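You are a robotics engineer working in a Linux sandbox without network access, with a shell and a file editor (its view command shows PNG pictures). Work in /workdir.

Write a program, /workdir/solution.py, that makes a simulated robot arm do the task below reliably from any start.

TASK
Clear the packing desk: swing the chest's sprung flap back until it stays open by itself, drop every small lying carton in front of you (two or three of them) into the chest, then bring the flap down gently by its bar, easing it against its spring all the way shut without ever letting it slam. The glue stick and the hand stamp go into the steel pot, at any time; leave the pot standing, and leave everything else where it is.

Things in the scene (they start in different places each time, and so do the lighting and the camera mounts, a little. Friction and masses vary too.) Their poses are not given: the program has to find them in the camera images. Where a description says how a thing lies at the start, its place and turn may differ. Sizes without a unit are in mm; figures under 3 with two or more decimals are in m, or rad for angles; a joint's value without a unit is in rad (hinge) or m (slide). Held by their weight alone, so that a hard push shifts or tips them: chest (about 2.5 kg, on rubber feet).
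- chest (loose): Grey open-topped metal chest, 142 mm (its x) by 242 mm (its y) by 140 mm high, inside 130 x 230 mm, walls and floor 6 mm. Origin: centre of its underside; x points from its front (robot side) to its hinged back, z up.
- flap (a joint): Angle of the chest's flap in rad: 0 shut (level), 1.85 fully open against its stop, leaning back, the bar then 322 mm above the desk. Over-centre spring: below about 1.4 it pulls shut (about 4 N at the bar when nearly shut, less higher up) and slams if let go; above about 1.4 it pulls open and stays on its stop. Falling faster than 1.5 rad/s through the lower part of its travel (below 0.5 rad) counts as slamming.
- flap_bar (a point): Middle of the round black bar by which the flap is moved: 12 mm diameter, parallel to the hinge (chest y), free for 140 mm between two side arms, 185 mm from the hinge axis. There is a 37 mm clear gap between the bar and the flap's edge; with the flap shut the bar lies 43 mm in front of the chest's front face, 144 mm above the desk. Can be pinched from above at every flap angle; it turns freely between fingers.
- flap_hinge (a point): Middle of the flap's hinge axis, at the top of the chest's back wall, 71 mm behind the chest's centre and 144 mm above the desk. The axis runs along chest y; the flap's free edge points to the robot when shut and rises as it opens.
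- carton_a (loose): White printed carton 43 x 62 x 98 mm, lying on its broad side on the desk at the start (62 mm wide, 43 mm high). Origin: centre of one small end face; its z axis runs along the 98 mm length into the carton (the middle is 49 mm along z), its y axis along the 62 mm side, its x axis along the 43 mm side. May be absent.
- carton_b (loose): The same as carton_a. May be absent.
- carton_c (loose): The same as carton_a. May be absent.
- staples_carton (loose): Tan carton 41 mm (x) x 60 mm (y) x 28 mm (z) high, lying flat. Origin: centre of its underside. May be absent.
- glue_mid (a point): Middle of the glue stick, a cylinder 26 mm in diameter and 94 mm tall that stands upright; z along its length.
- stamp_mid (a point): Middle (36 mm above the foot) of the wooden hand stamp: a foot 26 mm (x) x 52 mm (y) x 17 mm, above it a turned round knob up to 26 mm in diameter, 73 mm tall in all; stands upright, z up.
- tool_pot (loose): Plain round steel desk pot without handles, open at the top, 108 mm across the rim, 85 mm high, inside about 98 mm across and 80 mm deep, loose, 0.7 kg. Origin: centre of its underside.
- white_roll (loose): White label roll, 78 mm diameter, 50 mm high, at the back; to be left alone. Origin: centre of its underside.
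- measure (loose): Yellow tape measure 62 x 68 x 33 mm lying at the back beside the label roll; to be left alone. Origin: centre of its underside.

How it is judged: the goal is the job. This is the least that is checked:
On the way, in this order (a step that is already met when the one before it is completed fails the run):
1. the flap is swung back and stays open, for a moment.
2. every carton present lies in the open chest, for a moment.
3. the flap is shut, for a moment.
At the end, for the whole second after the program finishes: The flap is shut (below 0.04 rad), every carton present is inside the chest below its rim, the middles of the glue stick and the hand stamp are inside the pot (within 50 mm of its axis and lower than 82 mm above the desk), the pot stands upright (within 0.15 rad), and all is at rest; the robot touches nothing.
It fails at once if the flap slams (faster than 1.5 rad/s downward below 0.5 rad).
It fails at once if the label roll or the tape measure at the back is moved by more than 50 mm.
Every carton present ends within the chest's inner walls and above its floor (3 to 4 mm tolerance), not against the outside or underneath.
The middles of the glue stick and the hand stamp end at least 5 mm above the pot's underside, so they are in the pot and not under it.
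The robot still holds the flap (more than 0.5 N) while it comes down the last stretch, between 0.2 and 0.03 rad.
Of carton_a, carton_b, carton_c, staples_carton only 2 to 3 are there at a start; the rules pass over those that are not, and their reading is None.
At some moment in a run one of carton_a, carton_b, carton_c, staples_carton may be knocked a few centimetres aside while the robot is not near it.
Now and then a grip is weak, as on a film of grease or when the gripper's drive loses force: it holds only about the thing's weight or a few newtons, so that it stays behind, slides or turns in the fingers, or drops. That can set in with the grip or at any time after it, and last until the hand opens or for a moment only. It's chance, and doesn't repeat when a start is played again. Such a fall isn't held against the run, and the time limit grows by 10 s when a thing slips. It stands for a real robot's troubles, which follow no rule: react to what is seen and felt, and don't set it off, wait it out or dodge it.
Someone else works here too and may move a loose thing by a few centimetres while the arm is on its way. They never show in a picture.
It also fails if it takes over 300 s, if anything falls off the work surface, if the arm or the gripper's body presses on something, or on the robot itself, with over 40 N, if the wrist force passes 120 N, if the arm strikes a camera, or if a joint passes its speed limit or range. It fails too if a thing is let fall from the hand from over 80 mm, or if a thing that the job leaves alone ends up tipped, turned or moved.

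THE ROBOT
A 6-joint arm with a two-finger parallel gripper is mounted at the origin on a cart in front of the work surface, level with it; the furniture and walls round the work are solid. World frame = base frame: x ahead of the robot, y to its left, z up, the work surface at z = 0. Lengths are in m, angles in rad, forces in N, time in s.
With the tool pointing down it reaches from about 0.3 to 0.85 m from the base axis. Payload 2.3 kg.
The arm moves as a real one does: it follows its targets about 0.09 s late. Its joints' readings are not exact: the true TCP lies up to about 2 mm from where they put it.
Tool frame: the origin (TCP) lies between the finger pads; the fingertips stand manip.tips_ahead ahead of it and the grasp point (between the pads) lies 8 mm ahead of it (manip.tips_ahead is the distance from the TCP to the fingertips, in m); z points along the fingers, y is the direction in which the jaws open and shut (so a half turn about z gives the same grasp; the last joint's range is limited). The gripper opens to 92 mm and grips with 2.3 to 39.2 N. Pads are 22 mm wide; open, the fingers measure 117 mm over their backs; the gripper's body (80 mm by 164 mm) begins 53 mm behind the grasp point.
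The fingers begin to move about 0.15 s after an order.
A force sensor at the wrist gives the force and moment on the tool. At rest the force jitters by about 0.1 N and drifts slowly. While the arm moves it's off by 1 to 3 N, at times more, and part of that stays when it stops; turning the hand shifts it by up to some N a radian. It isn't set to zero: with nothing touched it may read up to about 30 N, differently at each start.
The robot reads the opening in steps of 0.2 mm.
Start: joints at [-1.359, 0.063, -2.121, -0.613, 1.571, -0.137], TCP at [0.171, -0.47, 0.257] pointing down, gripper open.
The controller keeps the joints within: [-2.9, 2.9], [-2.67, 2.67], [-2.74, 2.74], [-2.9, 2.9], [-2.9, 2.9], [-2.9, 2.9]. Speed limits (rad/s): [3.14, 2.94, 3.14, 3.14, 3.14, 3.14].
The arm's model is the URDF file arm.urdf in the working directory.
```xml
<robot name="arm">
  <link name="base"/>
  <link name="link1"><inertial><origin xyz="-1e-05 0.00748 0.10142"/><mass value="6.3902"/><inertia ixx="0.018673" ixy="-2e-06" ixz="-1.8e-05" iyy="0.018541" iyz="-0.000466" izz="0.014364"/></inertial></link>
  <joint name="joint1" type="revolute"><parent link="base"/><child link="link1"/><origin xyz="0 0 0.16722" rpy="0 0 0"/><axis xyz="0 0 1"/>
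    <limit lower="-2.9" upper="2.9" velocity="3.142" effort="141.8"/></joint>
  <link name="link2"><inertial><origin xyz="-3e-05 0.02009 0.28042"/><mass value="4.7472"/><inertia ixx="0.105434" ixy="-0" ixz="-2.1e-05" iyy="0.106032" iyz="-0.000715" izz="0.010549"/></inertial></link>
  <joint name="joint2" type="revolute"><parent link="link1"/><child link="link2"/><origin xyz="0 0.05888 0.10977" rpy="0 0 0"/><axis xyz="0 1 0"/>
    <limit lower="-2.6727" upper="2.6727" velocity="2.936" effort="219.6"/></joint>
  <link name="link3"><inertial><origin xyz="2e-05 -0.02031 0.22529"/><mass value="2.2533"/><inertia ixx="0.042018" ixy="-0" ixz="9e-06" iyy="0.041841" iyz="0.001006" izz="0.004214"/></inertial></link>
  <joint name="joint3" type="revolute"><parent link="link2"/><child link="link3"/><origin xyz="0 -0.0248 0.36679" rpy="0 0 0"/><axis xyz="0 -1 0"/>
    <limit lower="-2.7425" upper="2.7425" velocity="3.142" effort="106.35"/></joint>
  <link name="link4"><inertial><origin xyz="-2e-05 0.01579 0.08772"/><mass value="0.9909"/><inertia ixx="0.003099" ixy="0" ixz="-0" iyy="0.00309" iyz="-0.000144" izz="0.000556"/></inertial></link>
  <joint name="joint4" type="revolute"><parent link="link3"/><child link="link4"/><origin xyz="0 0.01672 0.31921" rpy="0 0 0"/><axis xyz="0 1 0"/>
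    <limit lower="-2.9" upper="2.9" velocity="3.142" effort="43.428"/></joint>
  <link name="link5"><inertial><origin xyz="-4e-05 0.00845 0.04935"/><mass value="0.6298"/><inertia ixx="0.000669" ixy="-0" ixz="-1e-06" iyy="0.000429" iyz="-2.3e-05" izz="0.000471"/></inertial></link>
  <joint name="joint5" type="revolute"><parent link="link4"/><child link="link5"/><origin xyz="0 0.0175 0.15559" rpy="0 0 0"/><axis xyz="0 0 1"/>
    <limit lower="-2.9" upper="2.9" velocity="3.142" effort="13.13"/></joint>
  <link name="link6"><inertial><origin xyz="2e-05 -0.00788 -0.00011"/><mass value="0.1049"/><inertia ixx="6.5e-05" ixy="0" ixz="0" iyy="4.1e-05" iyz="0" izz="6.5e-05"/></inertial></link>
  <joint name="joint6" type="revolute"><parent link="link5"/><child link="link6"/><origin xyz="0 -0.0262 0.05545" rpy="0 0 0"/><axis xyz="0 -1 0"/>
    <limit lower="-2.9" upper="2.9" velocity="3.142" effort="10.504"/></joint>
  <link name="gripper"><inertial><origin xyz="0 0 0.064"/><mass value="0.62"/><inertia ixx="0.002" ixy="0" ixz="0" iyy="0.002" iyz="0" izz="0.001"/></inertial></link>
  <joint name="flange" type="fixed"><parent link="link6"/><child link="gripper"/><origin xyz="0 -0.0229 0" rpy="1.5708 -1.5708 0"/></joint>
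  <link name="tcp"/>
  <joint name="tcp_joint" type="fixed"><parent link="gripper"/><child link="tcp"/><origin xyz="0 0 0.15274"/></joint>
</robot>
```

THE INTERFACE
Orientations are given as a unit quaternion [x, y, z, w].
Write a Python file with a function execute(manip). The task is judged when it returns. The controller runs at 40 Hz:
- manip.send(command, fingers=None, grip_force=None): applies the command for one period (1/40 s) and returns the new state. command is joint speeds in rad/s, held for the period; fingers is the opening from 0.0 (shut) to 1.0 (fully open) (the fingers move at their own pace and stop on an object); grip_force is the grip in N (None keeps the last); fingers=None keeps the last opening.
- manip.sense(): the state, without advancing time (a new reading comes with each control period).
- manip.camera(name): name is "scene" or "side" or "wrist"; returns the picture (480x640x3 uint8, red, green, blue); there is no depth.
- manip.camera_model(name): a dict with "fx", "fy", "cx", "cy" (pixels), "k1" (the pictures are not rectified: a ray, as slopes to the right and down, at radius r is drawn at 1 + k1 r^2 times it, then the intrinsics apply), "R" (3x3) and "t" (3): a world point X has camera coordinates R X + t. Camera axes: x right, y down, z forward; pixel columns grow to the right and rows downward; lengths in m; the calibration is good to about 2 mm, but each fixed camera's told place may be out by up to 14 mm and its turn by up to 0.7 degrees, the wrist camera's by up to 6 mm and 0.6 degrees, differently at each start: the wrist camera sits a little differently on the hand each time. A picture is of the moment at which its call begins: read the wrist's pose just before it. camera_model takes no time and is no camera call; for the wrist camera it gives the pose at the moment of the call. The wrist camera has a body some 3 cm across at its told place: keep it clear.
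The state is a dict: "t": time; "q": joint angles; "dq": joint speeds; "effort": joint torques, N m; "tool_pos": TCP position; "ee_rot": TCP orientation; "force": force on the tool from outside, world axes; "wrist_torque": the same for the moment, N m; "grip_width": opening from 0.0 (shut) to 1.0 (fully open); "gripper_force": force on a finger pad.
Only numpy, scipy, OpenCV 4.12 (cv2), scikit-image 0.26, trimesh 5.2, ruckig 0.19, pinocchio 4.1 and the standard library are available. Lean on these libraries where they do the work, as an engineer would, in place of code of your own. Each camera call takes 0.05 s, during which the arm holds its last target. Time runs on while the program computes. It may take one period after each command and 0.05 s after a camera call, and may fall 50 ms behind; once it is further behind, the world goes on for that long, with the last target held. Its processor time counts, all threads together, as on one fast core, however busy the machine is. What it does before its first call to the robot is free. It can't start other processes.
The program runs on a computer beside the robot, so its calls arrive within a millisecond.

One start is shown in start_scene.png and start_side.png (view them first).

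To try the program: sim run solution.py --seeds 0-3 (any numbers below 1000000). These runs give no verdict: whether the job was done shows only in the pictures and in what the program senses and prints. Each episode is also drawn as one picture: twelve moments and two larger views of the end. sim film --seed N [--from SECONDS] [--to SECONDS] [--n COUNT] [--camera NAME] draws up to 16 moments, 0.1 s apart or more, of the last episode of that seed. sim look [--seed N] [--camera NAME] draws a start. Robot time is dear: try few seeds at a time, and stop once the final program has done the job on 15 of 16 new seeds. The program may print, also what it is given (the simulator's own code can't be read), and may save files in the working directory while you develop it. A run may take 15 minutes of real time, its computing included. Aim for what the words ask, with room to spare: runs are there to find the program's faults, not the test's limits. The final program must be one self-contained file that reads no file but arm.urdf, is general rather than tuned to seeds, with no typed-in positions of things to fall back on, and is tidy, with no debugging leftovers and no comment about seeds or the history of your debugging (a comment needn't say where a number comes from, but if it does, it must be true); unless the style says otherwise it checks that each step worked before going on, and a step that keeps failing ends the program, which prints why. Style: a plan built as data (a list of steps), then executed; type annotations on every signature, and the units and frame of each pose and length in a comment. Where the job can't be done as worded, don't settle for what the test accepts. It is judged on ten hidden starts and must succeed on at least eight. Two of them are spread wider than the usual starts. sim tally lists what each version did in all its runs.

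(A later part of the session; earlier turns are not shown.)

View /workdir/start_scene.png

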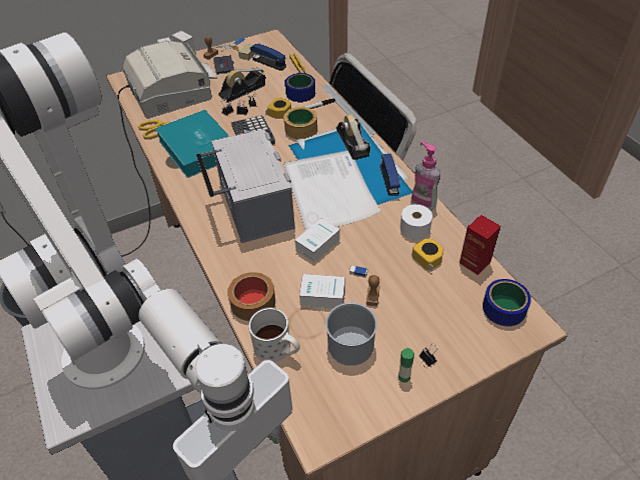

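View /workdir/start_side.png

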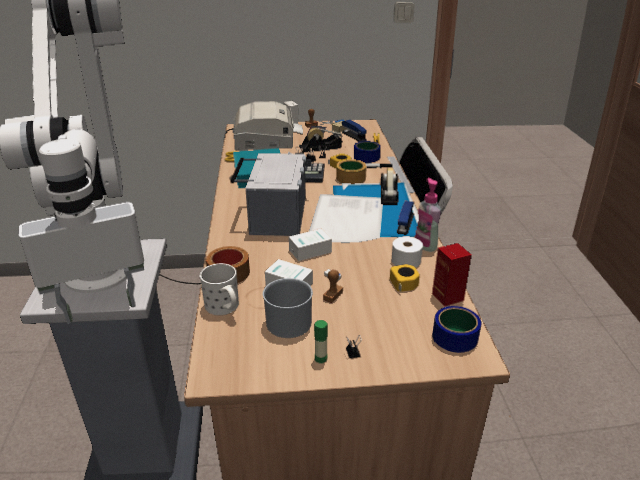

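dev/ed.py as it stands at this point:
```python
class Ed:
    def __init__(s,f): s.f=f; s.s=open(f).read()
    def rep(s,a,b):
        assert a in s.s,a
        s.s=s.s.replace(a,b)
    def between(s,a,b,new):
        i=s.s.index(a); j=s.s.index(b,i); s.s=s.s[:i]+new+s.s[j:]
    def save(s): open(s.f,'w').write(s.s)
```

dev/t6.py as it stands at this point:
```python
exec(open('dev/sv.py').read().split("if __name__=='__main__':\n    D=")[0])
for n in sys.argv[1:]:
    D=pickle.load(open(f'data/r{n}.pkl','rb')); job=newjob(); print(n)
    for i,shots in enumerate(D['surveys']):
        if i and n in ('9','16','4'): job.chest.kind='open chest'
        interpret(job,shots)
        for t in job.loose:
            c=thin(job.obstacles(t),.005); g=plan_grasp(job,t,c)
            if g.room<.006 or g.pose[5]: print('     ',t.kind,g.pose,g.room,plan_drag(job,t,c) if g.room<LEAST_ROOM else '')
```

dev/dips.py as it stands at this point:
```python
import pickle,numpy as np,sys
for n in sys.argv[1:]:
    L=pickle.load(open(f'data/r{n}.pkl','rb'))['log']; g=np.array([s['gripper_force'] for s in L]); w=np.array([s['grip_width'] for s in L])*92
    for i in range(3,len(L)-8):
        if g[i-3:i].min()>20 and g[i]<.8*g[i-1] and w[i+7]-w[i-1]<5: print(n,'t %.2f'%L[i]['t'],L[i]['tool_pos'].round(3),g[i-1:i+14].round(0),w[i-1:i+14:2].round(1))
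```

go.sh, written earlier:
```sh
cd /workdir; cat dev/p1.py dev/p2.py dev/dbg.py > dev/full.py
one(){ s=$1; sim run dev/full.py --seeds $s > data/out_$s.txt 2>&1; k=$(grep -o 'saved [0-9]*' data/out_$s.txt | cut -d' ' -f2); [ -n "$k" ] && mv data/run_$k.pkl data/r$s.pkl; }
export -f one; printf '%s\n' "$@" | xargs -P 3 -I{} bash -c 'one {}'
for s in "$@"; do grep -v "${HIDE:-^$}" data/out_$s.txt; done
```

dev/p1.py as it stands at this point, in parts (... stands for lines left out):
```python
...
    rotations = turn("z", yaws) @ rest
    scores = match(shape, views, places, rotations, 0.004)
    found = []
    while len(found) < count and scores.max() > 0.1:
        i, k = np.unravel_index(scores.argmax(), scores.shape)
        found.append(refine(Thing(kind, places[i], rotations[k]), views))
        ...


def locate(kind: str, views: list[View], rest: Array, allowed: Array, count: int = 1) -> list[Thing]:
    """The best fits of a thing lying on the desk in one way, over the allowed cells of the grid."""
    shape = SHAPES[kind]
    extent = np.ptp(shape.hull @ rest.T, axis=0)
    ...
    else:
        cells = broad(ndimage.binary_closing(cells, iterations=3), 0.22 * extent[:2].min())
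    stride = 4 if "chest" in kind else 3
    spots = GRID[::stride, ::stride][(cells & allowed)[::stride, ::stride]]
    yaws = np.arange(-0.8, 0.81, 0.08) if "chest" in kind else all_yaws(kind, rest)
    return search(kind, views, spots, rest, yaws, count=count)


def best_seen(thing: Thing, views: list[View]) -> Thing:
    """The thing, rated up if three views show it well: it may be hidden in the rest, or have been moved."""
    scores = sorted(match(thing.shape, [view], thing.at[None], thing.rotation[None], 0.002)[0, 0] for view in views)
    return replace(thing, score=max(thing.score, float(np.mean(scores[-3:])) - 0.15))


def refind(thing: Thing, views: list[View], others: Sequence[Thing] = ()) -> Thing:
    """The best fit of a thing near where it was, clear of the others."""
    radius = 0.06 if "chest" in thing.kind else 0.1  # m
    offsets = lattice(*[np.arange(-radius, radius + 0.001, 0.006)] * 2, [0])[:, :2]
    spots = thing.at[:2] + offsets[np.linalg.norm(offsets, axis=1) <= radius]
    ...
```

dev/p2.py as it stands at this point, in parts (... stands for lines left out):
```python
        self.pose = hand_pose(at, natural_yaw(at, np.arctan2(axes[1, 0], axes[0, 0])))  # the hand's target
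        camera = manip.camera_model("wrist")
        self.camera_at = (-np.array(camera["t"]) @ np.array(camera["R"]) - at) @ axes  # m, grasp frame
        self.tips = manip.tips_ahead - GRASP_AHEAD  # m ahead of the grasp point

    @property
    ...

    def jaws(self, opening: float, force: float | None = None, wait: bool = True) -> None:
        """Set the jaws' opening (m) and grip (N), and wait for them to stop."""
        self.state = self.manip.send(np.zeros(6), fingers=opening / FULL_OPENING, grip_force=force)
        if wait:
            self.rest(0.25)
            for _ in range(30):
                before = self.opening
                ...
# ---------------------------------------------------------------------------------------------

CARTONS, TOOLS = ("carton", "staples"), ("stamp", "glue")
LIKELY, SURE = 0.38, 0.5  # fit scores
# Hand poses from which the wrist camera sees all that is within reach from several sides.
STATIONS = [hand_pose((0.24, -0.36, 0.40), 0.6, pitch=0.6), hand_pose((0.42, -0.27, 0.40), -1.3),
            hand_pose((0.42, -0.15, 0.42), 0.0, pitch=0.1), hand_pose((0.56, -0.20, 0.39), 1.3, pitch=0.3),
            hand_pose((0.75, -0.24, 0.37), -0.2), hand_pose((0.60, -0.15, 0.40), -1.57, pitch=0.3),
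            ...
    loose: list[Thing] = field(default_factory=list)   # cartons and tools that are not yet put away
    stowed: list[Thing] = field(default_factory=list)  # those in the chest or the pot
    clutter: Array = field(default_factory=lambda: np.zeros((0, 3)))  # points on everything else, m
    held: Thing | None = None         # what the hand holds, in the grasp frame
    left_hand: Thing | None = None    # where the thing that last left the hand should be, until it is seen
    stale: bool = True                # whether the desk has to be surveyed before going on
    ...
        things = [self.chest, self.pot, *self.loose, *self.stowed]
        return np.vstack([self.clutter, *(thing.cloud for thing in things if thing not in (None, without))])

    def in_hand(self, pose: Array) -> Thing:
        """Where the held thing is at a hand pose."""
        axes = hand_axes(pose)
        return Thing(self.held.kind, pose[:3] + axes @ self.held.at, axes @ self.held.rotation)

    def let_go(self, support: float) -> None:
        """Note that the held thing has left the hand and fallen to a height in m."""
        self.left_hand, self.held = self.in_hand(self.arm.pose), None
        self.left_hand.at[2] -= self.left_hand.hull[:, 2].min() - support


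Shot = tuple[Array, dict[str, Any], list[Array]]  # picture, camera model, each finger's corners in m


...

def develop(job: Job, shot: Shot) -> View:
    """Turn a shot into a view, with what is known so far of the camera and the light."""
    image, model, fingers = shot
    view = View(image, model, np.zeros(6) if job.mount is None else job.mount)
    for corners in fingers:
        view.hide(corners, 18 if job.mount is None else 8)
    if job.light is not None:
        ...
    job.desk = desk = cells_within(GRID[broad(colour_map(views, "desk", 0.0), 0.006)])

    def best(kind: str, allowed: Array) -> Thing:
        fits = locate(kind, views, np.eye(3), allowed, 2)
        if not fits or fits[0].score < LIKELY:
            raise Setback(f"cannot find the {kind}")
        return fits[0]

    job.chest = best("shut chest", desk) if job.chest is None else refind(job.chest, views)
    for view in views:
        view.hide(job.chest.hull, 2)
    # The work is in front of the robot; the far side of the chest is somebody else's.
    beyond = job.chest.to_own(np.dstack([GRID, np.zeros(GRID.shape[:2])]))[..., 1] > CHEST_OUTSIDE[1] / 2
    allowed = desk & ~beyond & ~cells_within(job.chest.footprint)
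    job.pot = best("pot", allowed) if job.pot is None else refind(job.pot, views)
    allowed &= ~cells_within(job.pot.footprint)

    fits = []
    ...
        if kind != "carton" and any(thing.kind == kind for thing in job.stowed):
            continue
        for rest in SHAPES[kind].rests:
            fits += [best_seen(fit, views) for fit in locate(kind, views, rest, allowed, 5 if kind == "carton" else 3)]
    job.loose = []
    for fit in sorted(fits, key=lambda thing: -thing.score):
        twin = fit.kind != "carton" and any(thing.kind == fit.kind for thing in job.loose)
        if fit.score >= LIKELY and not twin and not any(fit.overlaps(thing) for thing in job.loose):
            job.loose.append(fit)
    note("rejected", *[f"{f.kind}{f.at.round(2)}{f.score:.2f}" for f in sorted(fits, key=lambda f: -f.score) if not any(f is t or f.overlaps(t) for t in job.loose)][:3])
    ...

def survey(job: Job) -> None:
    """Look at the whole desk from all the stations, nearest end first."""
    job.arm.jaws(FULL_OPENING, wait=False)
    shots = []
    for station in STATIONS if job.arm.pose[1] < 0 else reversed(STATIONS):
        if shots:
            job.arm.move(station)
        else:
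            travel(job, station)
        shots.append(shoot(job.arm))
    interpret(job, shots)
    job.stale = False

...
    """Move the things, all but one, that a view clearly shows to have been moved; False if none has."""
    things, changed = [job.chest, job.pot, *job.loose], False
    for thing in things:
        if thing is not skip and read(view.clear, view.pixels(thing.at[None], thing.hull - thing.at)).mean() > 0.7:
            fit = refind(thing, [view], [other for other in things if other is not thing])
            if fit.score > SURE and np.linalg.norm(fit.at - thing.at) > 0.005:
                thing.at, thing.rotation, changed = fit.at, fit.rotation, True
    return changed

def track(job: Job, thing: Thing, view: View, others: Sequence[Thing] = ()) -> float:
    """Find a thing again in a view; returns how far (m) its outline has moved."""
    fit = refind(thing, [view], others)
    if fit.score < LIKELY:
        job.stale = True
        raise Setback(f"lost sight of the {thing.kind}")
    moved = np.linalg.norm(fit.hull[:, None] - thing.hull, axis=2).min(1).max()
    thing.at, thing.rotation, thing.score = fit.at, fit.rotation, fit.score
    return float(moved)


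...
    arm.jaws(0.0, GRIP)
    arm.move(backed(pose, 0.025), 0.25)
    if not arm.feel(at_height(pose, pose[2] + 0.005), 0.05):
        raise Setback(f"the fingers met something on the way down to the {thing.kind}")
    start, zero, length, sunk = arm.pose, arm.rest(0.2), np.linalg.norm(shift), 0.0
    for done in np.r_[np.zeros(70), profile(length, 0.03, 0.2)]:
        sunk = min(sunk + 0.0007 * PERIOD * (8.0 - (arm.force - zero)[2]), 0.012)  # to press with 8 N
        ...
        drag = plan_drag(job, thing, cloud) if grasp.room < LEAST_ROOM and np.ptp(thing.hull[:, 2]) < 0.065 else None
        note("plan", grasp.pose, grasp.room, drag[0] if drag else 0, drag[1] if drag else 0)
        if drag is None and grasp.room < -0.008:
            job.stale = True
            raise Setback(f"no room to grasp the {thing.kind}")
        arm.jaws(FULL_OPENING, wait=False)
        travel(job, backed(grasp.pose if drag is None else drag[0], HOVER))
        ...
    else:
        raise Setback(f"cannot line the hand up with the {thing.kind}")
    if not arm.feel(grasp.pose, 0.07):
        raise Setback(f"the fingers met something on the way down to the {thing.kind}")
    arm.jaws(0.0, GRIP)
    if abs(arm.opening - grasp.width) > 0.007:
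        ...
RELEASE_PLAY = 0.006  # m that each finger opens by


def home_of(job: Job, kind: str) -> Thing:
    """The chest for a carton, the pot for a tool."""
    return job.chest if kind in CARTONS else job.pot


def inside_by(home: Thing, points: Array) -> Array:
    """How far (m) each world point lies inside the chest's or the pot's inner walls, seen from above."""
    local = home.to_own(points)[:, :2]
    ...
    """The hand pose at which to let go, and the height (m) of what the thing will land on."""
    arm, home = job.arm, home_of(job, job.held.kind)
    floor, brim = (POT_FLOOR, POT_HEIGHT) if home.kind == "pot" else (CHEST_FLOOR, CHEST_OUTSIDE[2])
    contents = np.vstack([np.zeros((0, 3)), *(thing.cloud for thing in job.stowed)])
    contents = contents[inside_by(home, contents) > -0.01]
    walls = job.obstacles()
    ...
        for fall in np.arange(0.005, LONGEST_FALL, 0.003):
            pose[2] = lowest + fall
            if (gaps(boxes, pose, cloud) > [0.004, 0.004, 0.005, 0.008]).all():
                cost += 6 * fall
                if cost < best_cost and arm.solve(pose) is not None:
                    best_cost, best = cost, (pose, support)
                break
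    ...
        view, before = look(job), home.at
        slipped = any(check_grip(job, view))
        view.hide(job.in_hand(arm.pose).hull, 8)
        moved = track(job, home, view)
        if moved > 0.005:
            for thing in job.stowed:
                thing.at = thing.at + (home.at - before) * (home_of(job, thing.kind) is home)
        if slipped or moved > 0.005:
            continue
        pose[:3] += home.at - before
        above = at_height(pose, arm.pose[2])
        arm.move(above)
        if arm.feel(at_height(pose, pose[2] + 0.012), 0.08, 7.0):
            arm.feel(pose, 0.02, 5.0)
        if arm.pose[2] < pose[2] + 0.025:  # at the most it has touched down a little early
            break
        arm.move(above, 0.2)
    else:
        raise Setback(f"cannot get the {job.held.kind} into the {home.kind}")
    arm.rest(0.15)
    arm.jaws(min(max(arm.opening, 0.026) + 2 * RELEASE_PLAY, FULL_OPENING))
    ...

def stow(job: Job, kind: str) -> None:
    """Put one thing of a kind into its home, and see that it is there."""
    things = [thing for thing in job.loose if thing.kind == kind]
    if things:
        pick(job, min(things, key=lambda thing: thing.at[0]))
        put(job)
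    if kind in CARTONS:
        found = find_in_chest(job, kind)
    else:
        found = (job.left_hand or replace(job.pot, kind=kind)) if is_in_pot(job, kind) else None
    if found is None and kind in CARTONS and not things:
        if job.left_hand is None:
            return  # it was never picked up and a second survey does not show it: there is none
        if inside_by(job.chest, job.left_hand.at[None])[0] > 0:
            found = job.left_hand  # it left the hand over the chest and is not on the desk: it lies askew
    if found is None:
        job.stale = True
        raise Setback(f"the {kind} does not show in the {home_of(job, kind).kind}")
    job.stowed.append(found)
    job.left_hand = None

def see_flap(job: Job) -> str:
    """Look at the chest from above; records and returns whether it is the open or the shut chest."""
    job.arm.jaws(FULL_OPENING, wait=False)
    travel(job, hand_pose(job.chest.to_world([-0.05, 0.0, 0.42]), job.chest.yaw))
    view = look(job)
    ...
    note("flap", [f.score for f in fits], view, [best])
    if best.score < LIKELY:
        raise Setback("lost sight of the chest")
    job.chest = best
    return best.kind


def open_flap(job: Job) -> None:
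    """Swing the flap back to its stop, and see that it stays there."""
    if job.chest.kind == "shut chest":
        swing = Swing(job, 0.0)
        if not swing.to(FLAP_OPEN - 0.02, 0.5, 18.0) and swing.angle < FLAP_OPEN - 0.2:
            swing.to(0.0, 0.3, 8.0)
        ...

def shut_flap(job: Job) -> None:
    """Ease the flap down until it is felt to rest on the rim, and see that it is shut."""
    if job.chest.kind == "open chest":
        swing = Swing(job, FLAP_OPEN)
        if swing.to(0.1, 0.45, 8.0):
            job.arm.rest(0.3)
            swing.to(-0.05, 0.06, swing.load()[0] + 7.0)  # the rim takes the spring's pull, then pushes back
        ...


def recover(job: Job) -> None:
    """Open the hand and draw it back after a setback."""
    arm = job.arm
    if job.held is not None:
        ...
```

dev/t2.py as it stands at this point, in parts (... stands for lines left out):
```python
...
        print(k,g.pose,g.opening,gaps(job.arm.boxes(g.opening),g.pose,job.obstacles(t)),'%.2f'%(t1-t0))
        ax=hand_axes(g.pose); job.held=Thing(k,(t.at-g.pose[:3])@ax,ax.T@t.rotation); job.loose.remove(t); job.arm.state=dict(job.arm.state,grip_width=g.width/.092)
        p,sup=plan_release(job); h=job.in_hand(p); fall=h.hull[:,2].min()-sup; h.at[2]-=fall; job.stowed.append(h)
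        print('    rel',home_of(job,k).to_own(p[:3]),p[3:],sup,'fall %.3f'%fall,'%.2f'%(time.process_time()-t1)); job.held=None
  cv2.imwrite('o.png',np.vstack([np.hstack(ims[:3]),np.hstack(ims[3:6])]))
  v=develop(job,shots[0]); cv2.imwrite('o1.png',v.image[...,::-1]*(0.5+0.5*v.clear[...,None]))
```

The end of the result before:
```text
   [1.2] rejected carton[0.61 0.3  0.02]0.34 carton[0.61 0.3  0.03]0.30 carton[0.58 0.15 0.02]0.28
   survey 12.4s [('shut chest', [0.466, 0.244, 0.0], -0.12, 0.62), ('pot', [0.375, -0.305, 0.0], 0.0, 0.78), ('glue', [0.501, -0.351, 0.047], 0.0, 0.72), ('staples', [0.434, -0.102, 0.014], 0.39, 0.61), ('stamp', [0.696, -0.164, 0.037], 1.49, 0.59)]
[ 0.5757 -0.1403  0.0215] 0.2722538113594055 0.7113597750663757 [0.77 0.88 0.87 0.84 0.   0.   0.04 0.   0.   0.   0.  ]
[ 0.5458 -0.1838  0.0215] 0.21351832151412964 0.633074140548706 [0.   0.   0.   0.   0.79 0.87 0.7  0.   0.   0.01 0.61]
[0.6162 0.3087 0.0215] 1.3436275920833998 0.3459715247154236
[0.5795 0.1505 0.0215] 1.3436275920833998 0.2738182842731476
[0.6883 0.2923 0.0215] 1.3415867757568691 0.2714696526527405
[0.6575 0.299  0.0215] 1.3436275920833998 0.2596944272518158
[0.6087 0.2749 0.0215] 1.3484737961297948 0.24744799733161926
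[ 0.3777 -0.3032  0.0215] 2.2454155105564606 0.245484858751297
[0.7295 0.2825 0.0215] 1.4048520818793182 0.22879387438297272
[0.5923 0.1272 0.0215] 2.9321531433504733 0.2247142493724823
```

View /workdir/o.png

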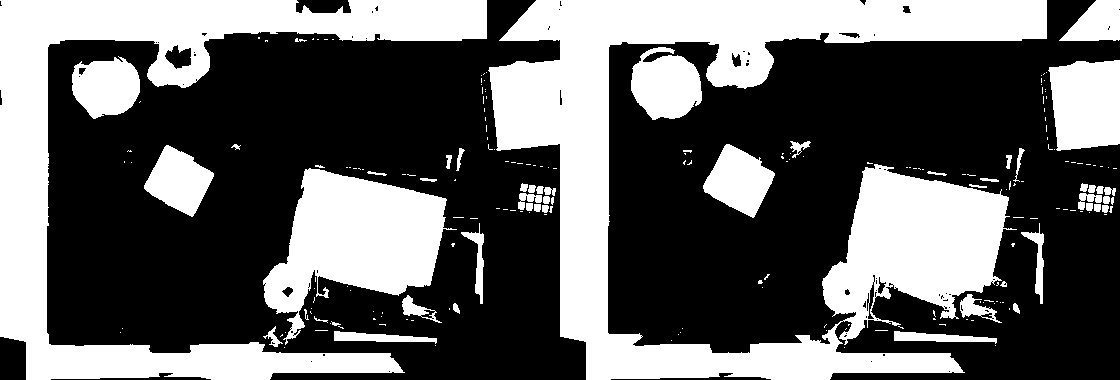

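```bash
cd /workdir; python3 - <<'E'
import sys; sys.path.insert(0,'dev')
from ed import Ed
e=Ed('dev/p1.py')
e.between('    spots = GRID[::stride','def best_seen','''    patches, number = ndimage.label((cells & allowed)[::stride, ::stride])
    yaws = np.arange(-0.8, 0.81, 0.08) if "chest" in kind else all_yaws(kind, rest)
    fits = [fit for patch in range(1, number + 1)
            for fit in search(kind, views, GRID[::stride, ::stride][patches == patch], rest, yaws, count=count)]
    return sorted(fits, key=lambda fit: -fit.score)


''')
e.rep('''    """The best fits of a thing lying on the desk in one way, over the allowed cells of the grid."""''','''    """Fits of a thing lying on the desk in one way: up to `count` in each patch of allowed cells of its colour."""''')
e.rep("scores.max() > 0.1:","scores.max() > 0.14:")
e.save()
e=Ed('dev/p2.py')
e.rep('allowed, 5 if kind == "carton" else 3)]','allowed, 3 if kind == "carton" else 1)]')
e.rep("fits = locate(kind, views, np.eye(3), allowed, 2)","fits = locate(kind, views, np.eye(3), allowed, 2)")
e.rep("if fit.score >= LIKELY and not twin","if fit.score >= LEAST_SCORE[fit.kind] and not twin")
e.rep("LIKELY, SURE = 0.38, 0.5  # fit scores\n",'''LIKELY, SURE = 0.38, 0.5  # fit scores
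LEAST_SCORE = {"carton": SURE, "staples": LIKELY, "stamp": 0.32, "glue": 0.32}  # much else is white
''')
e.rep('''    if fit.score < LIKELY:
        job.stale''','''    if fit.score < LEAST_SCORE.get(thing.kind, LIKELY):
        job.stale''')
e.save()
E
export OMP_NUM_THREADS=1; (python3 dev/t6.py 1 > a.txt & python3 dev/t6.py 18 > b.txt & python3 dev/t6.py 16 8 > c.txt; wait); cat a.txt b.txt c.txt; rm a.txt b.txt c.txt
```

```text
1
   [1.2] rejected carton[0.61 0.3  0.02]0.35 carton[0.6  0.29 0.03]0.30 carton[0.66 0.3  0.02]0.29
   survey 11.8s [('shut chest', [0.45, 0.308, 0.0], 0.14, 0.64), ('pot', [0.349, -0.359, 0.0], 0.0, 0.76), ('carton', [0.455, 0.093, 0.022], 2.4, 0.82), ('glue', [0.488, -0.39, 0.047], 0.0, 0.73), ('staples', [0.676, -0.062, 0.014], 2.98, 0.67), ('stamp', [0.648, -0.194, 0.037], 2.87, 0.59)]
   [1.2] rejected carton[0.61 0.3  0.02]0.35 carton[0.61 0.3  0.03]0.30 carton[0.66 0.3  0.02]0.29
   survey 8.8s [('shut chest', [0.45, 0.308, 0.0], 0.14, 0.64), ('pot', [0.349, -0.359, 0.0], 0.0, 0.76), ('carton', [0.455, 0.093, 0.022], 2.4, 0.82), ('glue', [0.488, -0.39, 0.047], 0.0, 0.73), ('staples', [0.635, 0.003, 0.014], 2.98, 0.56), ('stamp', [0.637, -0.112, 0.021], 2.79, 0.49)]
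   [1.2] rejected carton[0.61 0.3  0.02]0.35 carton[0.6  0.29 0.03]0.30 carton[0.66 0.3  0.02]0.30
   survey 8.5s [('shut chest', [0.45, 0.308, 0.0], 0.14, 0.63), ('pot', [0.349, -0.359, 0.0], 0.0, 0.66), ('carton', [0.455, 0.093, 0.022], 2.4, 0.82), ('staples', [0.635, 0.004, 0.014], 3.01, 0.66), ('glue', [0.412, -0.41, 0.013], -1.24, 0.34)]
      glue [ 0.4115 -0.4097  0.0193  0.3312  0.     -0.55  ] -0.007085662335157394 (array([ 0.4089, -0.4071,  0.0411, -0.7832,  0.    , -0.55  ]), array([0.0757, 0.026 , 0.    ]))
18
   [1.2] rejected carton[0.61 0.3  0.02]0.34 carton[0.61 0.3  0.03]0.30 carton[0.58 0.15 0.02]0.28
   survey 12.0s [('shut chest', [0.466, 0.244, 0.0], -0.12, 0.62), ('pot', [0.375, -0.305, 0.0], 0.0, 0.78), ('glue', [0.501, -0.351, 0.047], 0.0, 0.72), ('carton', [0.576, -0.14, 0.022], 2.66, 0.72), ('carton', [0.546, -0.184, 0.022], 2.66, 0.64), ('staples', [0.434, -0.102, 0.014], 0.39, 0.61), ('stamp', [0.696, -0.164, 0.037], 1.49, 0.59)]
      carton [ 0.597  -0.1516  0.031  -0.4801  0.      0.    ] -0.0037671425379812717 (array([ 0.5757, -0.1405,  0.054 , -2.1644,  0.    ,  0.    ]), array([0.0153, 0.037 , 0.    ]))
      carton [ 0.5671 -0.1951  0.031  -0.4801  0.     -0.25  ] -0.0026421421207487583 (array([ 0.5458, -0.184 ,  0.054 , -2.2502,  0.    ,  0.    ]), array([ 0.0153, -0.037 ,  0.    ]))
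      staples [ 0.4451 -0.0977  0.0175  0.3922  0.     -0.25  ] 0.015587749890983105 
   [1.2] rejected carton[0.62 0.31 0.02]0.35 carton[0.61 0.31 0.03]0.29 carton[0.58 0.15 0.02]0.28
   survey 8.5s [('shut chest', [0.466, 0.244, 0.0], -0.12, 0.62), ('pot', [0.375, -0.305, 0.0], 0.0, 0.78), ('carton', [0.545, -0.183, 0.022], 2.66, 0.84), ('glue', [0.501, -0.351, 0.047], 0.0, 0.72), ('staples', [0.434, -0.102, 0.014], 0.39, 0.61), ('stamp', [0.647, -0.171, 0.037], 2.08, 0.6)]
      carton [ 0.545  -0.1833  0.031  -0.4801  0.     -0.25  ] 0.019827527925372124 
      staples [ 0.4451 -0.0977  0.0175  0.3922  0.     -0.25  ] 0.015587749890983105 
   [1.2] rejected carton[0.61 0.3  0.02]0.34 carton[0.61 0.3  0.03]0.30 carton[0.58 0.15 0.02]0.28
   survey 8.2s [('shut chest', [0.466, 0.244, 0.0], -0.12, 0.63), ('pot', [0.374, -0.306, 0.0], 0.0, 0.71), ('carton', [0.545, -0.183, 0.022], 2.66, 0.83), ('staples', [0.434, -0.102, 0.014], 0.39, 0.62), ('glue', [0.479, -0.284, 0.013], -2.58, 0.61)]
      carton [ 0.545  -0.1833  0.031  -0.4801  0.     -0.25  ] 0.019827527925372124 
      staples [ 0.4451 -0.0977  0.0175  0.3922  0.     -0.25  ] 0.015587749890983105 
      glue [ 0.479  -0.2837  0.0193 -1.0063  0.     -0.55  ] -0.006447676569223404 (array([ 0.474 , -0.2784,  0.0398, -0.8097,  0.    , -0.3   ]), array([ 0.0428, -0.0676,  0.    ]))
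16
   [1.2] rejected carton[0.61 0.3  0.02]0.32 carton[0.58 0.15 0.02]0.30 carton[0.6  0.3  0.03]0.30
   survey 11.7s [('shut chest', [0.448, 0.292, 0.0], -0.04, 0.62), ('pot', [0.389, -0.365, 0.0], 0.0, 0.76), ('carton', [0.499, -0.005, 0.022], -0.01, 0.82), ('carton', [0.635, -0.109, 0.022], 2.26, 0.82), ('staples', [0.705, -0.05, 0.014], 2.09, 0.73), ('glue', [0.49, -0.311, 0.047], 0.0, 0.64), ('stamp', [0.622, -0.246, 0.037], -1.44, 0.59)]
   [1.2] rejected carton[0.58 0.15 0.02]0.32 carton[0.57 0.15 0.03]0.29 carton[0.64 0.29 0.03]0.29
   survey 7.3s [('open chest', [0.449, 0.292, 0.0], -0.04, 0.69), ('pot', [0.39, -0.366, 0.0], 0.0, 0.62)]
8
   [1.2] rejected carton[0.81 0.34 0.03]0.31 carton[0.64 0.3  0.03]0.30 carton[0.82 0.32 0.05]0.30
   survey 10.9s [('shut chest', [0.502, 0.272, 0.0], 0.09, 0.65), ('pot', [0.421, -0.299, 0.0], 0.0, 0.8), ('carton', [0.476, -0.091, 0.022], 1.27, 0.86), ('glue', [0.589, -0.399, 0.047], 0.0, 0.74), ('staples', [0.587, -0.083, 0.014], 0.81, 0.69), ('stamp', [0.631, -0.191, 0.037], -2.68, 0.63), ('carton', [0.634, 0.039, 0.022], 1.51, 0.62)]
```

```bash
cd /workdir; python3 - <<'E'
import sys; sys.path.insert(0,'dev')
from ed import Ed
e=Ed('dev/p1.py')
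e.between('def best_seen','def refind','''def in_sight(thing: Thing, view: View) -> bool:
    """Whether most of a thing lies in the usable part of a view."""
    return bool(read(view.clear, view.pixels(thing.at[None], thing.hull - thing.at)).mean() > 0.7)


def rerate(thing: Thing, views: list[View]) -> Thing:
    """Rate a fit by its most telling views, since a thing can be hidden in some, or be moved between them."""
    scores = [match(thing.shape, [view], thing.at[None], thing.rotation[None], 0.002)[0, 0]
              for view in views if in_sight(thing, view)]
    if len(scores) < 3:
        return thing
    if thing.kind not in CARTON_SIZE:
        return replace(thing, score=max(thing.score, float(np.mean(sorted(scores)[-3:])) - 0.15))
    latest = float(np.median(scores[-3:]))  # there are several cartons: one that has left must not count twice
    return replace(thing, score=max(thing.score, latest - 0.1) if latest > 0.15 else 0.0)


''')
e.save()
e=Ed('dev/p2.py')
e.rep("best_seen(","rerate(")
e.rep("read(view.clear, view.pixels(thing.at[None], thing.hull - thing.at)).mean() > 0.7","in_sight(thing, view)")
e.save()
E
export OMP_NUM_THREADS=1; (python3 dev/t6.py 1 > a.txt & python3 dev/t6.py 18 > b.txt & python3 dev/t6.py 12 8 > c.txt; wait); cat a.txt b.txt c.txt | grep survey; rm a.txt b.txt c.txt
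(cat dev/drop.py; echo "WHEN=dict(glue=30)") > dev/dropA.py; export HIDE='track\|inpot\|lean\|rejected\|inchest'; EXTRA=dev/dropA.py bash dev/go.sh 18 2
```

```text
   survey 11.9s [('shut chest', [0.45, 0.308, 0.0], 0.14, 0.64), ('pot', [0.349, -0.359, 0.0], 0.0, 0.76), ('carton', [0.455, 0.093, 0.022], 2.4, 0.82), ('glue', [0.488, -0.39, 0.047], 0.0, 0.73), ('staples', [0.676, -0.062, 0.014], 2.98, 0.67), ('stamp', [0.648, -0.194, 0.037], 2.87, 0.59)]
   survey 8.6s [('shut chest', [0.45, 0.308, 0.0], 0.14, 0.64), ('pot', [0.349, -0.359, 0.0], 0.0, 0.76), ('carton', [0.455, 0.093, 0.022], 2.4, 0.82), ('glue', [0.488, -0.39, 0.047], 0.0, 0.73), ('staples', [0.635, 0.003, 0.014], 2.98, 0.61), ('stamp', [0.637, -0.112, 0.021], 2.79, 0.49)]
   survey 8.1s [('shut chest', [0.45, 0.308, 0.0], 0.14, 0.63), ('pot', [0.349, -0.359, 0.0], 0.0, 0.66), ('carton', [0.455, 0.093, 0.022], 2.4, 0.82), ('staples', [0.635, 0.004, 0.014], 3.01, 0.66), ('glue', [0.412, -0.41, 0.013], -1.24, 0.34)]
   survey 11.7s [('shut chest', [0.466, 0.244, 0.0], -0.12, 0.62), ('pot', [0.375, -0.305, 0.0], 0.0, 0.78), ('glue', [0.501, -0.351, 0.047], 0.0, 0.72), ('carton', [0.546, -0.184, 0.022], 2.66, 0.68), ('staples', [0.434, -0.102, 0.014], 0.39, 0.6), ('stamp', [0.696, -0.164, 0.037], 1.49, 0.59)]
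   survey 8.1s [('shut chest', [0.466, 0.244, 0.0], -0.12, 0.62), ('pot', [0.375, -0.305, 0.0], 0.0, 0.78), ('carton', [0.545, -0.183, 0.022], 2.66, 0.84), ('glue', [0.501, -0.351, 0.047], 0.0, 0.72), ('staples', [0.434, -0.102, 0.014], 0.39, 0.61), ('stamp', [0.647, -0.171, 0.037], 2.08, 0.6)]
   survey 8.0s [('shut chest', [0.466, 0.244, 0.0], -0.12, 0.63), ('pot', [0.374, -0.306, 0.0], 0.0, 0.71), ('carton', [0.545, -0.183, 0.022], 2.66, 0.83), ('glue', [0.479, -0.284, 0.013], -2.58, 0.61), ('staples', [0.434, -0.102, 0.014], 0.39, 0.61)]
   survey 10.7s [('shut chest', [0.5, 0.208, 0.0], -0.09, 0.62), ('pot', [0.379, -0.374, 0.0], 0.0, 0.78), ('carton', [0.553, -0.111, 0.022], 1.35, 0.79), ('staples', [0.643, 0.012, 0.014], 2.59, 0.75), ('glue', [0.581, -0.409, 0.047], 0.0, 0.74), ('stamp', [0.634, -0.266, 0.037], -0.02, 0.63)]
   survey 10.7s [('shut chest', [0.502, 0.272, 0.0], 0.09, 0.65), ('pot', [0.421, -0.299, 0.0], 0.0, 0.8), ('carton', [0.476, -0.091, 0.022], 1.27, 0.86), ('glue', [0.589, -0.399, 0.047], 0.0, 0.74), ('carton', [0.634, 0.039, 0.022], 1.51, 0.68), ('stamp', [0.631, -0.191, 0.037], -2.68, 0.63)]
seed 18: ran (207.19 s, 21.77 s of it while the program computed)
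  peaks (forces smoothed over 0.04 s; joint_speed as a share of its limit): {'wrist_N': 11.96, 'joint_speed': 0.7}; upsets: ['carton_c knocked at 8.6 s', 'chest was moved 35 mm at 113.3 s']
  printed:
       survey 12.6s [('shut chest', [0.466, 0.244, 0.0], -0.12, 0.62), ('pot', [0.375, -0.305, 0.0], 0.0, 0.78), ('glue', [0.501, -0.351, 0.047], 0.0, 0.72), ('carton', [0.546, -0.184, 0.022], 2.66, 0.68), ('staples', [0.434, -0.102, 0.014], 0.39, 0.6), ('stamp', [0.696, -0.164, 0.037], 1.49, 0.59)]
     20.6 s  survey the desk: done
       [20.6] plan [ 0.696 -0.164  0.061 -1.656  0.     0.   ] 0.045 0 0
       [39.0] grip 0.545 0.545 0.0 0.0
       [41.9] grip 0.626 0.626 0.0 0.0
     47.9 s  put the stamp into the pot: done
       [47.9] plan [ 0.501 -0.351  0.082 -0.785  0.     0.   ] 0.051 0 0
       [53.0] grip 0.575 0.575 0.0 0.0
       FAKE DROP glue [ 0.4905 -0.3451  0.212 ]
     55.4 s  put the glue into the pot, try 1: the glue fell from the hand
       survey 9.1s [('shut chest', [0.466, 0.244, 0.0], -0.12, 0.62), ('pot', [0.374, -0.305, 0.0], 0.0, 0.69), ('carton', [0.547, -0.183, 0.022], 2.66, 0.84), ('staples', [0.434, -0.102, 0.014], 0.39, 0.61), ('glue', [0.444, -0.382, 0.013], -1.31, 0.48)]
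       [78.0] plan [ 0.444 -0.382  0.019  0.265  0.    -0.55 ] -0.002 [ 0.444 -0.382  0.037 -0.986  0.     0.   ] [0.077 0.021 0.   ]
       [95.2] plan [ 0.521 -0.361  0.019  0.265  0.    -0.55 ] 0.034 0 0
       [100.9] grip 0.326 0.326 0.0 0.0
       [103.8] grip 0.305 0.305 0.0 0.0
    109.9 s  put the glue into the pot: done
       [128.8] flap [0.742 0.504]
    128.8 s  swing the flap open: done
       [128.8] plan [ 0.547 -0.183  0.031 -0.48   0.    -0.25 ] 0.021 0 0
       [135.6] grip 0.425 0.68 0.004 0.0
       [139.9] grip 0.751 0.758 0.002 0.0
    147.1 s  put a carton into the chest: done
       [147.1] plan [ 0.445 -0.098  0.017  0.392  0.    -0.25 ] 0.016 0 0
       [153.2] grip 0.561 0.561 0.0 0.0
       [156.4] grip 0.513 0.513 0.0 0.0
    162.8 s  put a staples into the chest: done
       survey 6.0s [('open chest', [0.496, 0.26, 0.0], -0.12, 0.64), ('pot', [0.375, -0.305, 0.0], 0.0, 0.69)]
    183.6 s  see that the desk is clear: done
       [200.2] shut 0.003 [ 0.001  0.001 -0.001]
       [205.6] flap [0.271 0.683]
    205.6 s  ease the flap shut: done
    The desk is clear and the flap is shut.
    saved 515631
seed 18 drawn, picture: /workdir/pics/film_19_18.png
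1 run
seed 2: ran (214.91 s, 18.03 s of it while the program computed)
  peaks (forces smoothed over 0.04 s; joint_speed as a share of its limit): {'wrist_N': 12.98, 'joint_speed': 0.71}; upsets: ['carton_a was moved 19 mm at 46.8 s', 'staples_carton knocked at 58.8 s']
  printed:
       survey 13.3s [('shut chest', [0.452, 0.289, 0.0], -0.12, 0.64), ('pot', [0.412, -0.297, 0.0], 0.0, 0.79), ('carton', [0.69, -0.098, 0.022], 0.76, 0.84), ('carton', [0.571, -0.055, 0.022], 2.29, 0.84), ('staples', [0.48, 0.032, 0.014], 1.1, 0.78), ('glue', [0.658, -0.216, 0.047], 0.0, 0.7), ('stamp', [0.537, -0.295, 0.037], 0.17, 0.61)]
     20.6 s  survey the desk: done
       [20.6] plan [ 0.537 -0.295  0.061  0.168  0.     0.   ] 0.037 0 0
       [36.0] grip 0.598 0.598 0.0 0.0
       [38.5] grip 0.573 0.573 0.0 0.0
     44.5 s  put the stamp into the pot: done
       [44.5] plan [ 0.658 -0.216  0.082 -0.393  0.     0.   ] 0.039 0 0
       [49.9] grip 0.137 0.518 0.016 0.05
     50.5 s  put the glue into the pot, try 1: the glue slipped in the fingers
       [52.3] plan [ 0.659 -0.216  0.082 -0.393  0.     0.   ] 0.039 0 0
       [56.5] grip 0.523 0.568 0.004 0.0
       FAKE DROP glue [ 0.6472 -0.2183  0.212 ]
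     58.9 s  put the glue into the pot, try 2: the glue fell from the hand
       survey 7.9s [('shut chest', [0.451, 0.289, 0.0], -0.12, 0.65), ('pot', [0.413, -0.298, 0.0], 0.0, 0.74), ('carton', [0.69, -0.098, 0.022], 0.76, 0.82), ('carton', [0.588, -0.064, 0.022], 2.29, 0.82), ('staples', [0.448, 0.07, 0.014], 1.1, 0.72), ('glue', [0.644, -0.217, 0.047], 0.0, 0.69)]
       [81.5] plan [ 0.644 -0.217  0.082 -0.393  0.     0.   ] 0.044 0 0
       [92.4] grip 0.615 0.615 0.0 0.0
       [95.1] grip 0.626 0.626 0.0 0.0
    100.4 s  put the glue into the pot: done
       [115.5] flap [0.736 0.489]
    115.5 s  swing the flap open: done
       [115.5] plan [ 0.588 -0.064  0.031 -0.852  0.     0.   ] 0.036 0 0
       [121.9] grip 0.746 0.746 0.0 0.0
       [126.1] grip 0.755 0.774 0.002 0.0
    133.2 s  put a carton into the chest: done
       [133.2] plan [ 0.69  -0.098  0.031  0.762  0.     0.   ] 0.018 0 0
       [140.2] grip 0.801 0.801 0.0 0.0
       [144.4] grip 0.735 0.754 0.002 0.0
    151.6 s  put a carton into the chest: done
       [151.6] plan [ 0.448  0.07   0.016 -2.044  0.     0.   ] 0.031 0 0
       [158.1] grip 0.716 0.739 0.002 0.0
       [162.9] grip 0.646 0.722 0.0 -0.05
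    169.9 s  put a staples into the chest: done
       survey 7.1s [('open chest', [0.452, 0.289, 0.0], -0.12, 0.68), ('pot', [0.413, -0.298, 0.0], 0.0, 0.69)]
    190.7 s  see that the desk is clear: done
       [207.9] shut 0.002 [-0. -0. -0.]
       [213.3] flap [0.229 0.653]
    213.3 s  ease the flap shut: done
    The desk is clear and the flap is shut.
    saved 35461
seed 2 drawn, picture: /workdir/pics/film_20_2.png
1 run
```

View /workdir/pics/film_19_18.png

```bash
cd /workdir; python3 dev/dips.py 18 2; python3 - <<'E'
import sys; sys.path.insert(0,'dev')
from ed import Ed
e=Ed('dev/p1.py')
e.between('def rerate','def refind','''def rerate(thing: Thing, views: list[View]) -> Thing:
    """Rate a fit by its most telling views, since a thing can be hidden in some, or be moved between them."""
    views = [view for view in views if in_sight(thing, view)]
    if len(views) < 3:
        return thing
    scores = [match(thing.shape, [view], thing.at[None], thing.rotation[None], 0.002)[0, 0] for view in views]
    rating = max(thing.score, float(np.mean(sorted(scores)[-3:])) - 0.15)
    if rating > 0.5 and np.median(scores[-3:]) < 0.15:  # it was there, but has gone
        return refind(thing, views[-2:])
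    return replace(thing, score=rating)


''')
e.rep("radius = 0.06 if","radius = 0.08 if")
e.save()
e=Ed('dev/p2.py')
e.rep('''        self.tips = manip''','''        self.gripping = False
        self.tips = manip''')
e.rep('''grip_force=force)
''','''grip_force=force)
        self.gripping = opening == 0
''')
e.rep('''    held: Thing | None = None ''','''    bumps: list[Array] = field(default_factory=list)   # points where something was felt in the chest or pot, m
    held: Thing | None = None ''')
e.rep('''    def let_go(self, support''','''    def home_of(self, kind: str) -> Thing:
        """The chest for a carton, the pot for a tool."""
        return self.chest if kind in CARTONS else self.pot

    def relocate(self, thing: Thing, fit: Thing) -> None:
        """Note that a thing is at a new place, and so is all that lies in it."""
        for inner in self.stowed:
            if self.home_of(inner.kind) is thing:
                inner.at = fit.to_world(thing.to_own(inner.at))
                inner.rotation = fit.rotation @ thing.rotation.T @ inner.rotation
        thing.kind, thing.at, thing.rotation, thing.score = fit.kind, fit.at, fit.rotation, fit.score

    def let_go(self, support''')
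e.between('def home_of(job','def inside_by','')
e.s=e.s.replace("home_of(job, ","job.home_of(")
e.rep("thing.at, thing.rotation, changed = fit.at, fit.rotation, True","job.relocate(thing, fit)\n                changed = True")
e.rep("    thing.at, thing.rotation, thing.score = fit.at, fit.rotation, fit.score\n    return float(moved)","    job.relocate(thing, fit)\n    return float(moved)")
e.rep('''    job.chest = best("shut chest", desk) if job.chest is None else refind(job.chest, views)
''','''    job.chest = job.chest or best("shut chest", desk)
    job.relocate(job.chest, refind(job.chest, views))
''')
e.rep('''    job.pot = best("pot", allowed) if job.pot is None else refind(job.pot, views)
''','''    job.pot = job.pot or best("pot", allowed)
    job.relocate(job.pot, refind(job.pot, views))
''')
e.rep("    job.chest = best\n","    job.relocate(job.chest, best)\n")
e.between("        moved = track(job, home, view)","            continue\n        pose[:3] += home",'''        if (track(job, home, view) > 0.005) | slipped:
''')
e.rep('''            break
        arm.move(above, 0.2)
''','''            break
        job.bumps.append(job.in_hand(arm.pose).cloud - [0, 0, np.ptp(job.in_hand(arm.pose).hull[:, 2])])
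        arm.move(above, 0.2)
''')
e.rep("np.vstack([np.zeros((0, 3)), *(thing.cloud for thing in job.stowed)])","np.vstack([np.zeros((0, 3)), *job.bumps, *(thing.cloud for thing in job.stowed)])")
e.rep('''                cost += 6 * fall
''','''                # Its middle falls further if it topples, or slides off what it lands on.
                drop = thing.at[2] + pose[2] - floor - np.ptp(thing.shape.hull, axis=0).min() / 2
                cost += 6 * fall + 4 * ramp(drop, LONGEST_FALL, LONGEST_FALL + 0.012)
''')
# survey and shots while holding
e.rep("Shot = tuple[Array, dict[str, Any], list[Array]]  # picture, camera model, each finger's corners in m","Shot = tuple[Array, dict[str, Any], list[Array]]  # picture, camera model, corners (m) of what blocks the view")
e.rep("    image, model, fingers = shot","    image, model, blockers = shot")
e.rep("    for corners in fingers:","    for corners in blockers:")
e.rep('''    job.arm.jaws(FULL_OPENING, wait=False)
    shots = []''','''    if job.held is None:
        job.arm.jaws(FULL_OPENING, wait=False)
    shots = []''')
e.rep('''        shots.append(shoot(job.arm))
''','''        image, model, blockers = shoot(job.arm)
        shots.append((image, model, blockers + ([job.in_hand(station).hull] if job.held else [])))
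''')
e.rep('''        raise Setback(f"the fingers met something on the way down to the {thing.kind}")
    arm.jaws(0.0, GRIP)''','''        job.stale = True
        raise Setback(f"the fingers met something on the way down to the {thing.kind}")
    arm.jaws(0.0, GRIP)''')
e.between('    things = [thing for thing in job.loose if thing.kind == kind]\n    if things','    if found is None:\n        job.stale','''    things = [thing for thing in job.loose if thing.kind == kind]
    if things and job.held is None:
        pick(job, min(things, key=lambda thing: thing.at[0]))
    just_put = job.held is not None
    if just_put:
        put(job)
    if kind in TOOLS:
        found = job.left_hand if is_in_pot(job, kind) else None
    else:
        found = find_in_chest(job, kind)
        if found is None and not just_put:  # a fresh survey does not show it on the desk either
            if job.left_hand is None:
                return  # it was never there
            if inside_by(job.chest, job.left_hand.at[None])[0] > 0:
                found = job.left_hand  # it left the hand over the chest, so it lies askew in there
''')
e.between('''    """Open the hand and draw it back after a setback."""''','    upright =','''    """Draw the hand back after a setback; it keeps a thing that it has lifted and still holds."""
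    arm = job.arm
    if job.held is not None and has_dropped(job):
        job.let_go(CHEST_FLOOR)
        job.stale = True
    if job.held is None and arm.gripping:
        arm.jaws(min(arm.opening + 2 * RELEASE_PLAY, FULL_OPENING))
''')
e.rep('''    if job.chest.kind == "shut chest":
        swing''','''    if see_flap(job) == "shut chest":
        swing''')
e.rep('''    if job.chest.kind == "open chest":
        swing''','''    if see_flap(job) == "open chest":
        swing''')
e.rep("swing.to(0.1, 0.45, 8.0)","swing.to(0.1, 0.45, 10.0)")
e.rep("def in_hand(self","def in_hand(self")
e.save()
E
export OMP_NUM_THREADS=1; (python3 dev/t6.py 1 > a.txt & python3 dev/t6.py 18 > b.txt & python3 dev/t6.py 12 8 > c.txt; wait); cat a.txt b.txt c.txt | grep 'survey\|rej'; rm a.txt b.txt c.txt;  python3 dev/t2.py 8 9 11 12 16 18 | grep 'rel'
```

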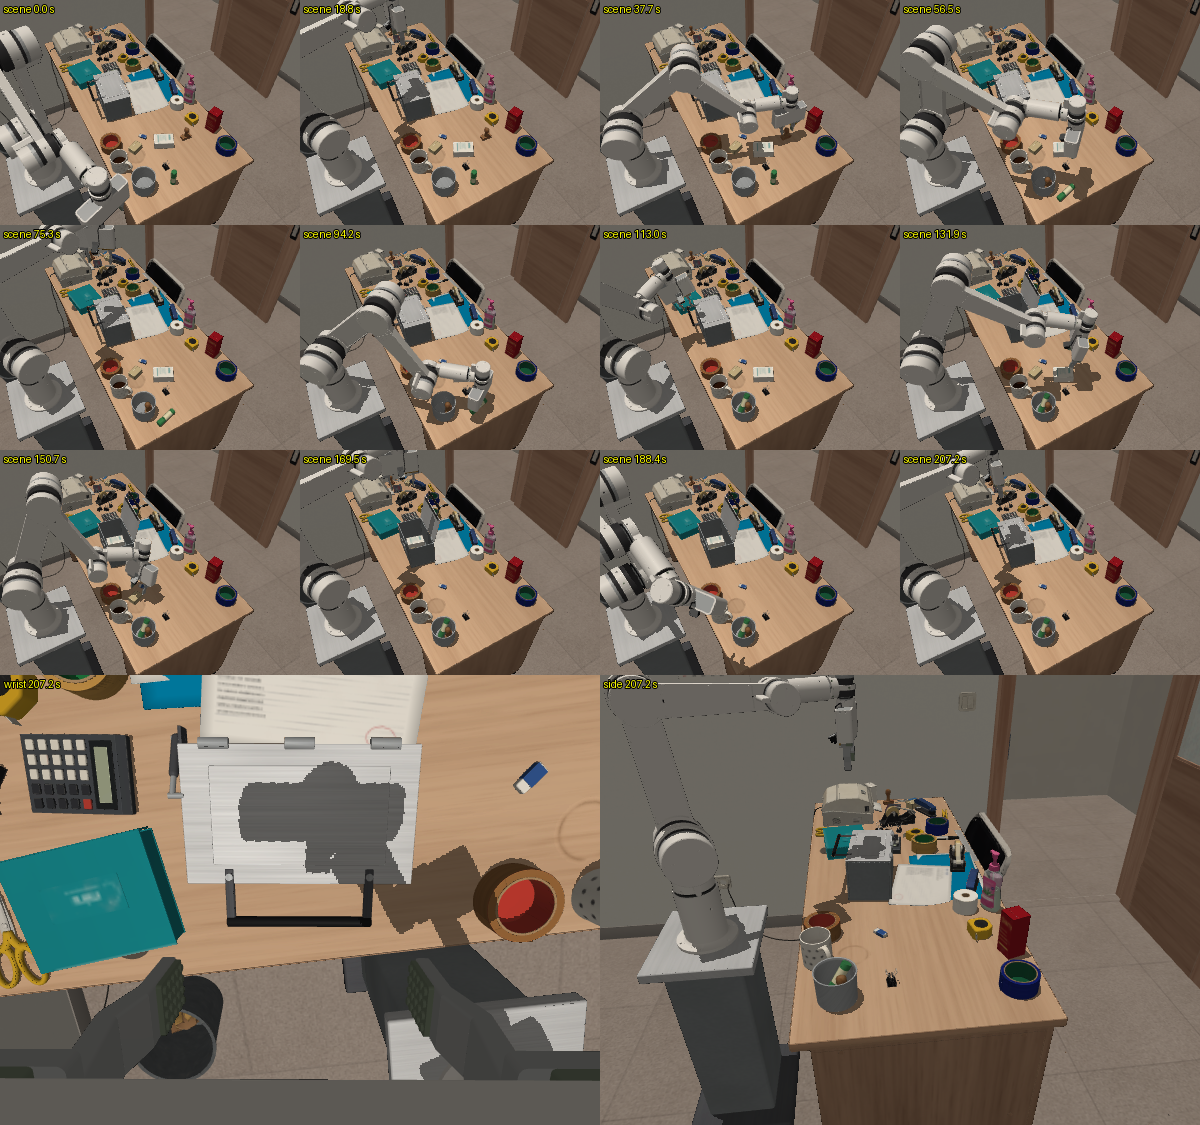

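```text
18 t 134.93 [ 0.549 -0.185  0.043] [25. 11.  6.  5. 25. 25. 25. 25. 25. 25. 25. 25. 25. 25. 25.] [61.9 62.  61.9 61.9 61.9 61.9 61.9 61.9]
2 t 49.01 [ 0.659 -0.216  0.09 ] [25. 11.  4.  2.  2.  2.  2.  2.  2.  2.  2.  2.  2.  2.  2.] [25.9 26.3 26.3 26.4 26.4 26.3 26.3 26.3]
2 t 56.11 [ 0.659 -0.216  0.11 ] [25. 11.  5.  3.  3. 25. 25. 25. 25. 25. 25. 25. 25. 25. 25.] [25.9 26.3 26.3 25.9 25.9 25.9 25.9 25.9]
   [1.2] rejected carton[0.61 0.3  0.02]0.35 carton[0.6  0.29 0.03]0.30 carton[0.66 0.3  0.02]0.29
   survey 14.4s [('shut chest', [0.45, 0.308, 0.0], 0.14, 0.64), ('pot', [0.349, -0.358, 0.0], 0.0, 0.76), ('carton', [0.455, 0.093, 0.022], 2.4, 0.82), ('glue', [0.488, -0.39, 0.047], 0.0, 0.73), ('staples', [0.676, -0.062, 0.014], 2.98, 0.67), ('stamp', [0.648, -0.194, 0.037], 2.87, 0.59)]
   [1.2] rejected carton[0.61 0.3  0.02]0.35 carton[0.61 0.3  0.03]0.30 carton[0.66 0.3  0.02]0.29
   survey 9.8s [('shut chest', [0.45, 0.308, 0.0], 0.14, 0.64), ('pot', [0.349, -0.359, 0.0], 0.0, 0.76), ('carton', [0.455, 0.093, 0.022], 2.4, 0.82), ('glue', [0.488, -0.39, 0.047], 0.0, 0.73), ('staples', [0.635, 0.003, 0.014], 2.98, 0.56), ('stamp', [0.637, -0.112, 0.021], 2.79, 0.49)]
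   [1.2] rejected carton[0.61 0.3  0.02]0.35 carton[0.6  0.29 0.03]0.30 carton[0.66 0.3  0.02]0.30
   survey 10.7s [('shut chest', [0.45, 0.308, 0.0], 0.14, 0.64), ('pot', [0.349, -0.359, 0.0], 0.0, 0.66), ('carton', [0.455, 0.093, 0.022], 2.4, 0.82), ('staples', [0.635, 0.004, 0.014], 3.01, 0.66), ('glue', [0.412, -0.41, 0.013], -1.24, 0.34)]
   [1.2] rejected carton[0.61 0.3  0.02]0.34 carton[0.61 0.3  0.03]0.30 carton[0.58 0.15 0.02]0.28
   survey 17.3s [('shut chest', [0.465, 0.244, 0.0], -0.12, 0.63), ('pot', [0.375, -0.305, 0.0], 0.0, 0.78), ('carton', [0.546, -0.184, 0.022], 2.66, 0.79), ('glue', [0.501, -0.351, 0.047], 0.0, 0.72), ('staples', [0.434, -0.102, 0.014], 0.39, 0.61), ('stamp', [0.696, -0.164, 0.037], 1.49, 0.59)]
   [1.2] rejected carton[0.61 0.3  0.02]0.34 carton[0.61 0.3  0.03]0.31 carton[0.58 0.15 0.02]0.27
   survey 8.5s [('shut chest', [0.465, 0.244, 0.0], -0.12, 0.63), ('pot', [0.375, -0.305, 0.0], 0.0, 0.7), ('carton', [0.547, -0.183, 0.022], 2.66, 0.84), ('staples', [0.434, -0.102, 0.014], 0.39, 0.62), ('glue', [0.444, -0.382, 0.013], -1.31, 0.48)]
   [1.2] rejected carton[0.82 0.34 0.03]0.23 carton[0.75 0.27 0.02]0.22 carton[0.75 0.25 0.03]0.21
   survey 8.6s [('shut chest', [0.496, 0.26, 0.0], -0.12, 0.51), ('pot', [0.375, -0.305, 0.0], 0.0, 0.69)]
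   [1.2] rejected carton[0.7  0.29 0.02]0.29 carton[0.65 0.3  0.02]0.29 carton[ 0.46 -0.03  0.02]0.29
   survey 13.5s [('shut chest', [0.501, 0.208, 0.0], -0.09, 0.63), ('pot', [0.38, -0.375, 0.0], 0.0, 0.78), ('carton', [0.55, -0.013, 0.022], 0.52, 0.82), ('carton', [0.553, -0.111, 0.022], 1.35, 0.79), ('staples', [0.643, 0.012, 0.014], 2.59, 0.75), ('glue', [0.581, -0.409, 0.047], 0.0, 0.74), ('stamp', [0.634, -0.266, 0.037], -0.02, 0.63)]
   [1.2] rejected carton[0.81 0.34 0.03]0.31 staples[ 0.59 -0.09  0.03]0.31 carton[0.64 0.3  0.03]0.30
   survey 14.2s [('shut chest', [0.502, 0.272, 0.0], 0.09, 0.65), ('pot', [0.421, -0.299, 0.0], 0.0, 0.8), ('carton', [0.476, -0.091, 0.022], 1.27, 0.86), ('staples', [0.588, -0.034, 0.014], 0.84, 0.74), ('glue', [0.589, -0.399, 0.047], 0.0, 0.74), ('stamp', [0.631, -0.191, 0.037], -2.68, 0.63), ('carton', [0.634, 0.039, 0.022], 1.51, 0.62)]
Traceback (most recent call last):
  File "/workdir/dev/t2.py", line 24, in <module>
    try: g=plan_grasp(job,t)
           ~~~~~~~~~~^^^^^^^
TypeError: plan_grasp() missing 1 required positional argument: 'cloud'
```

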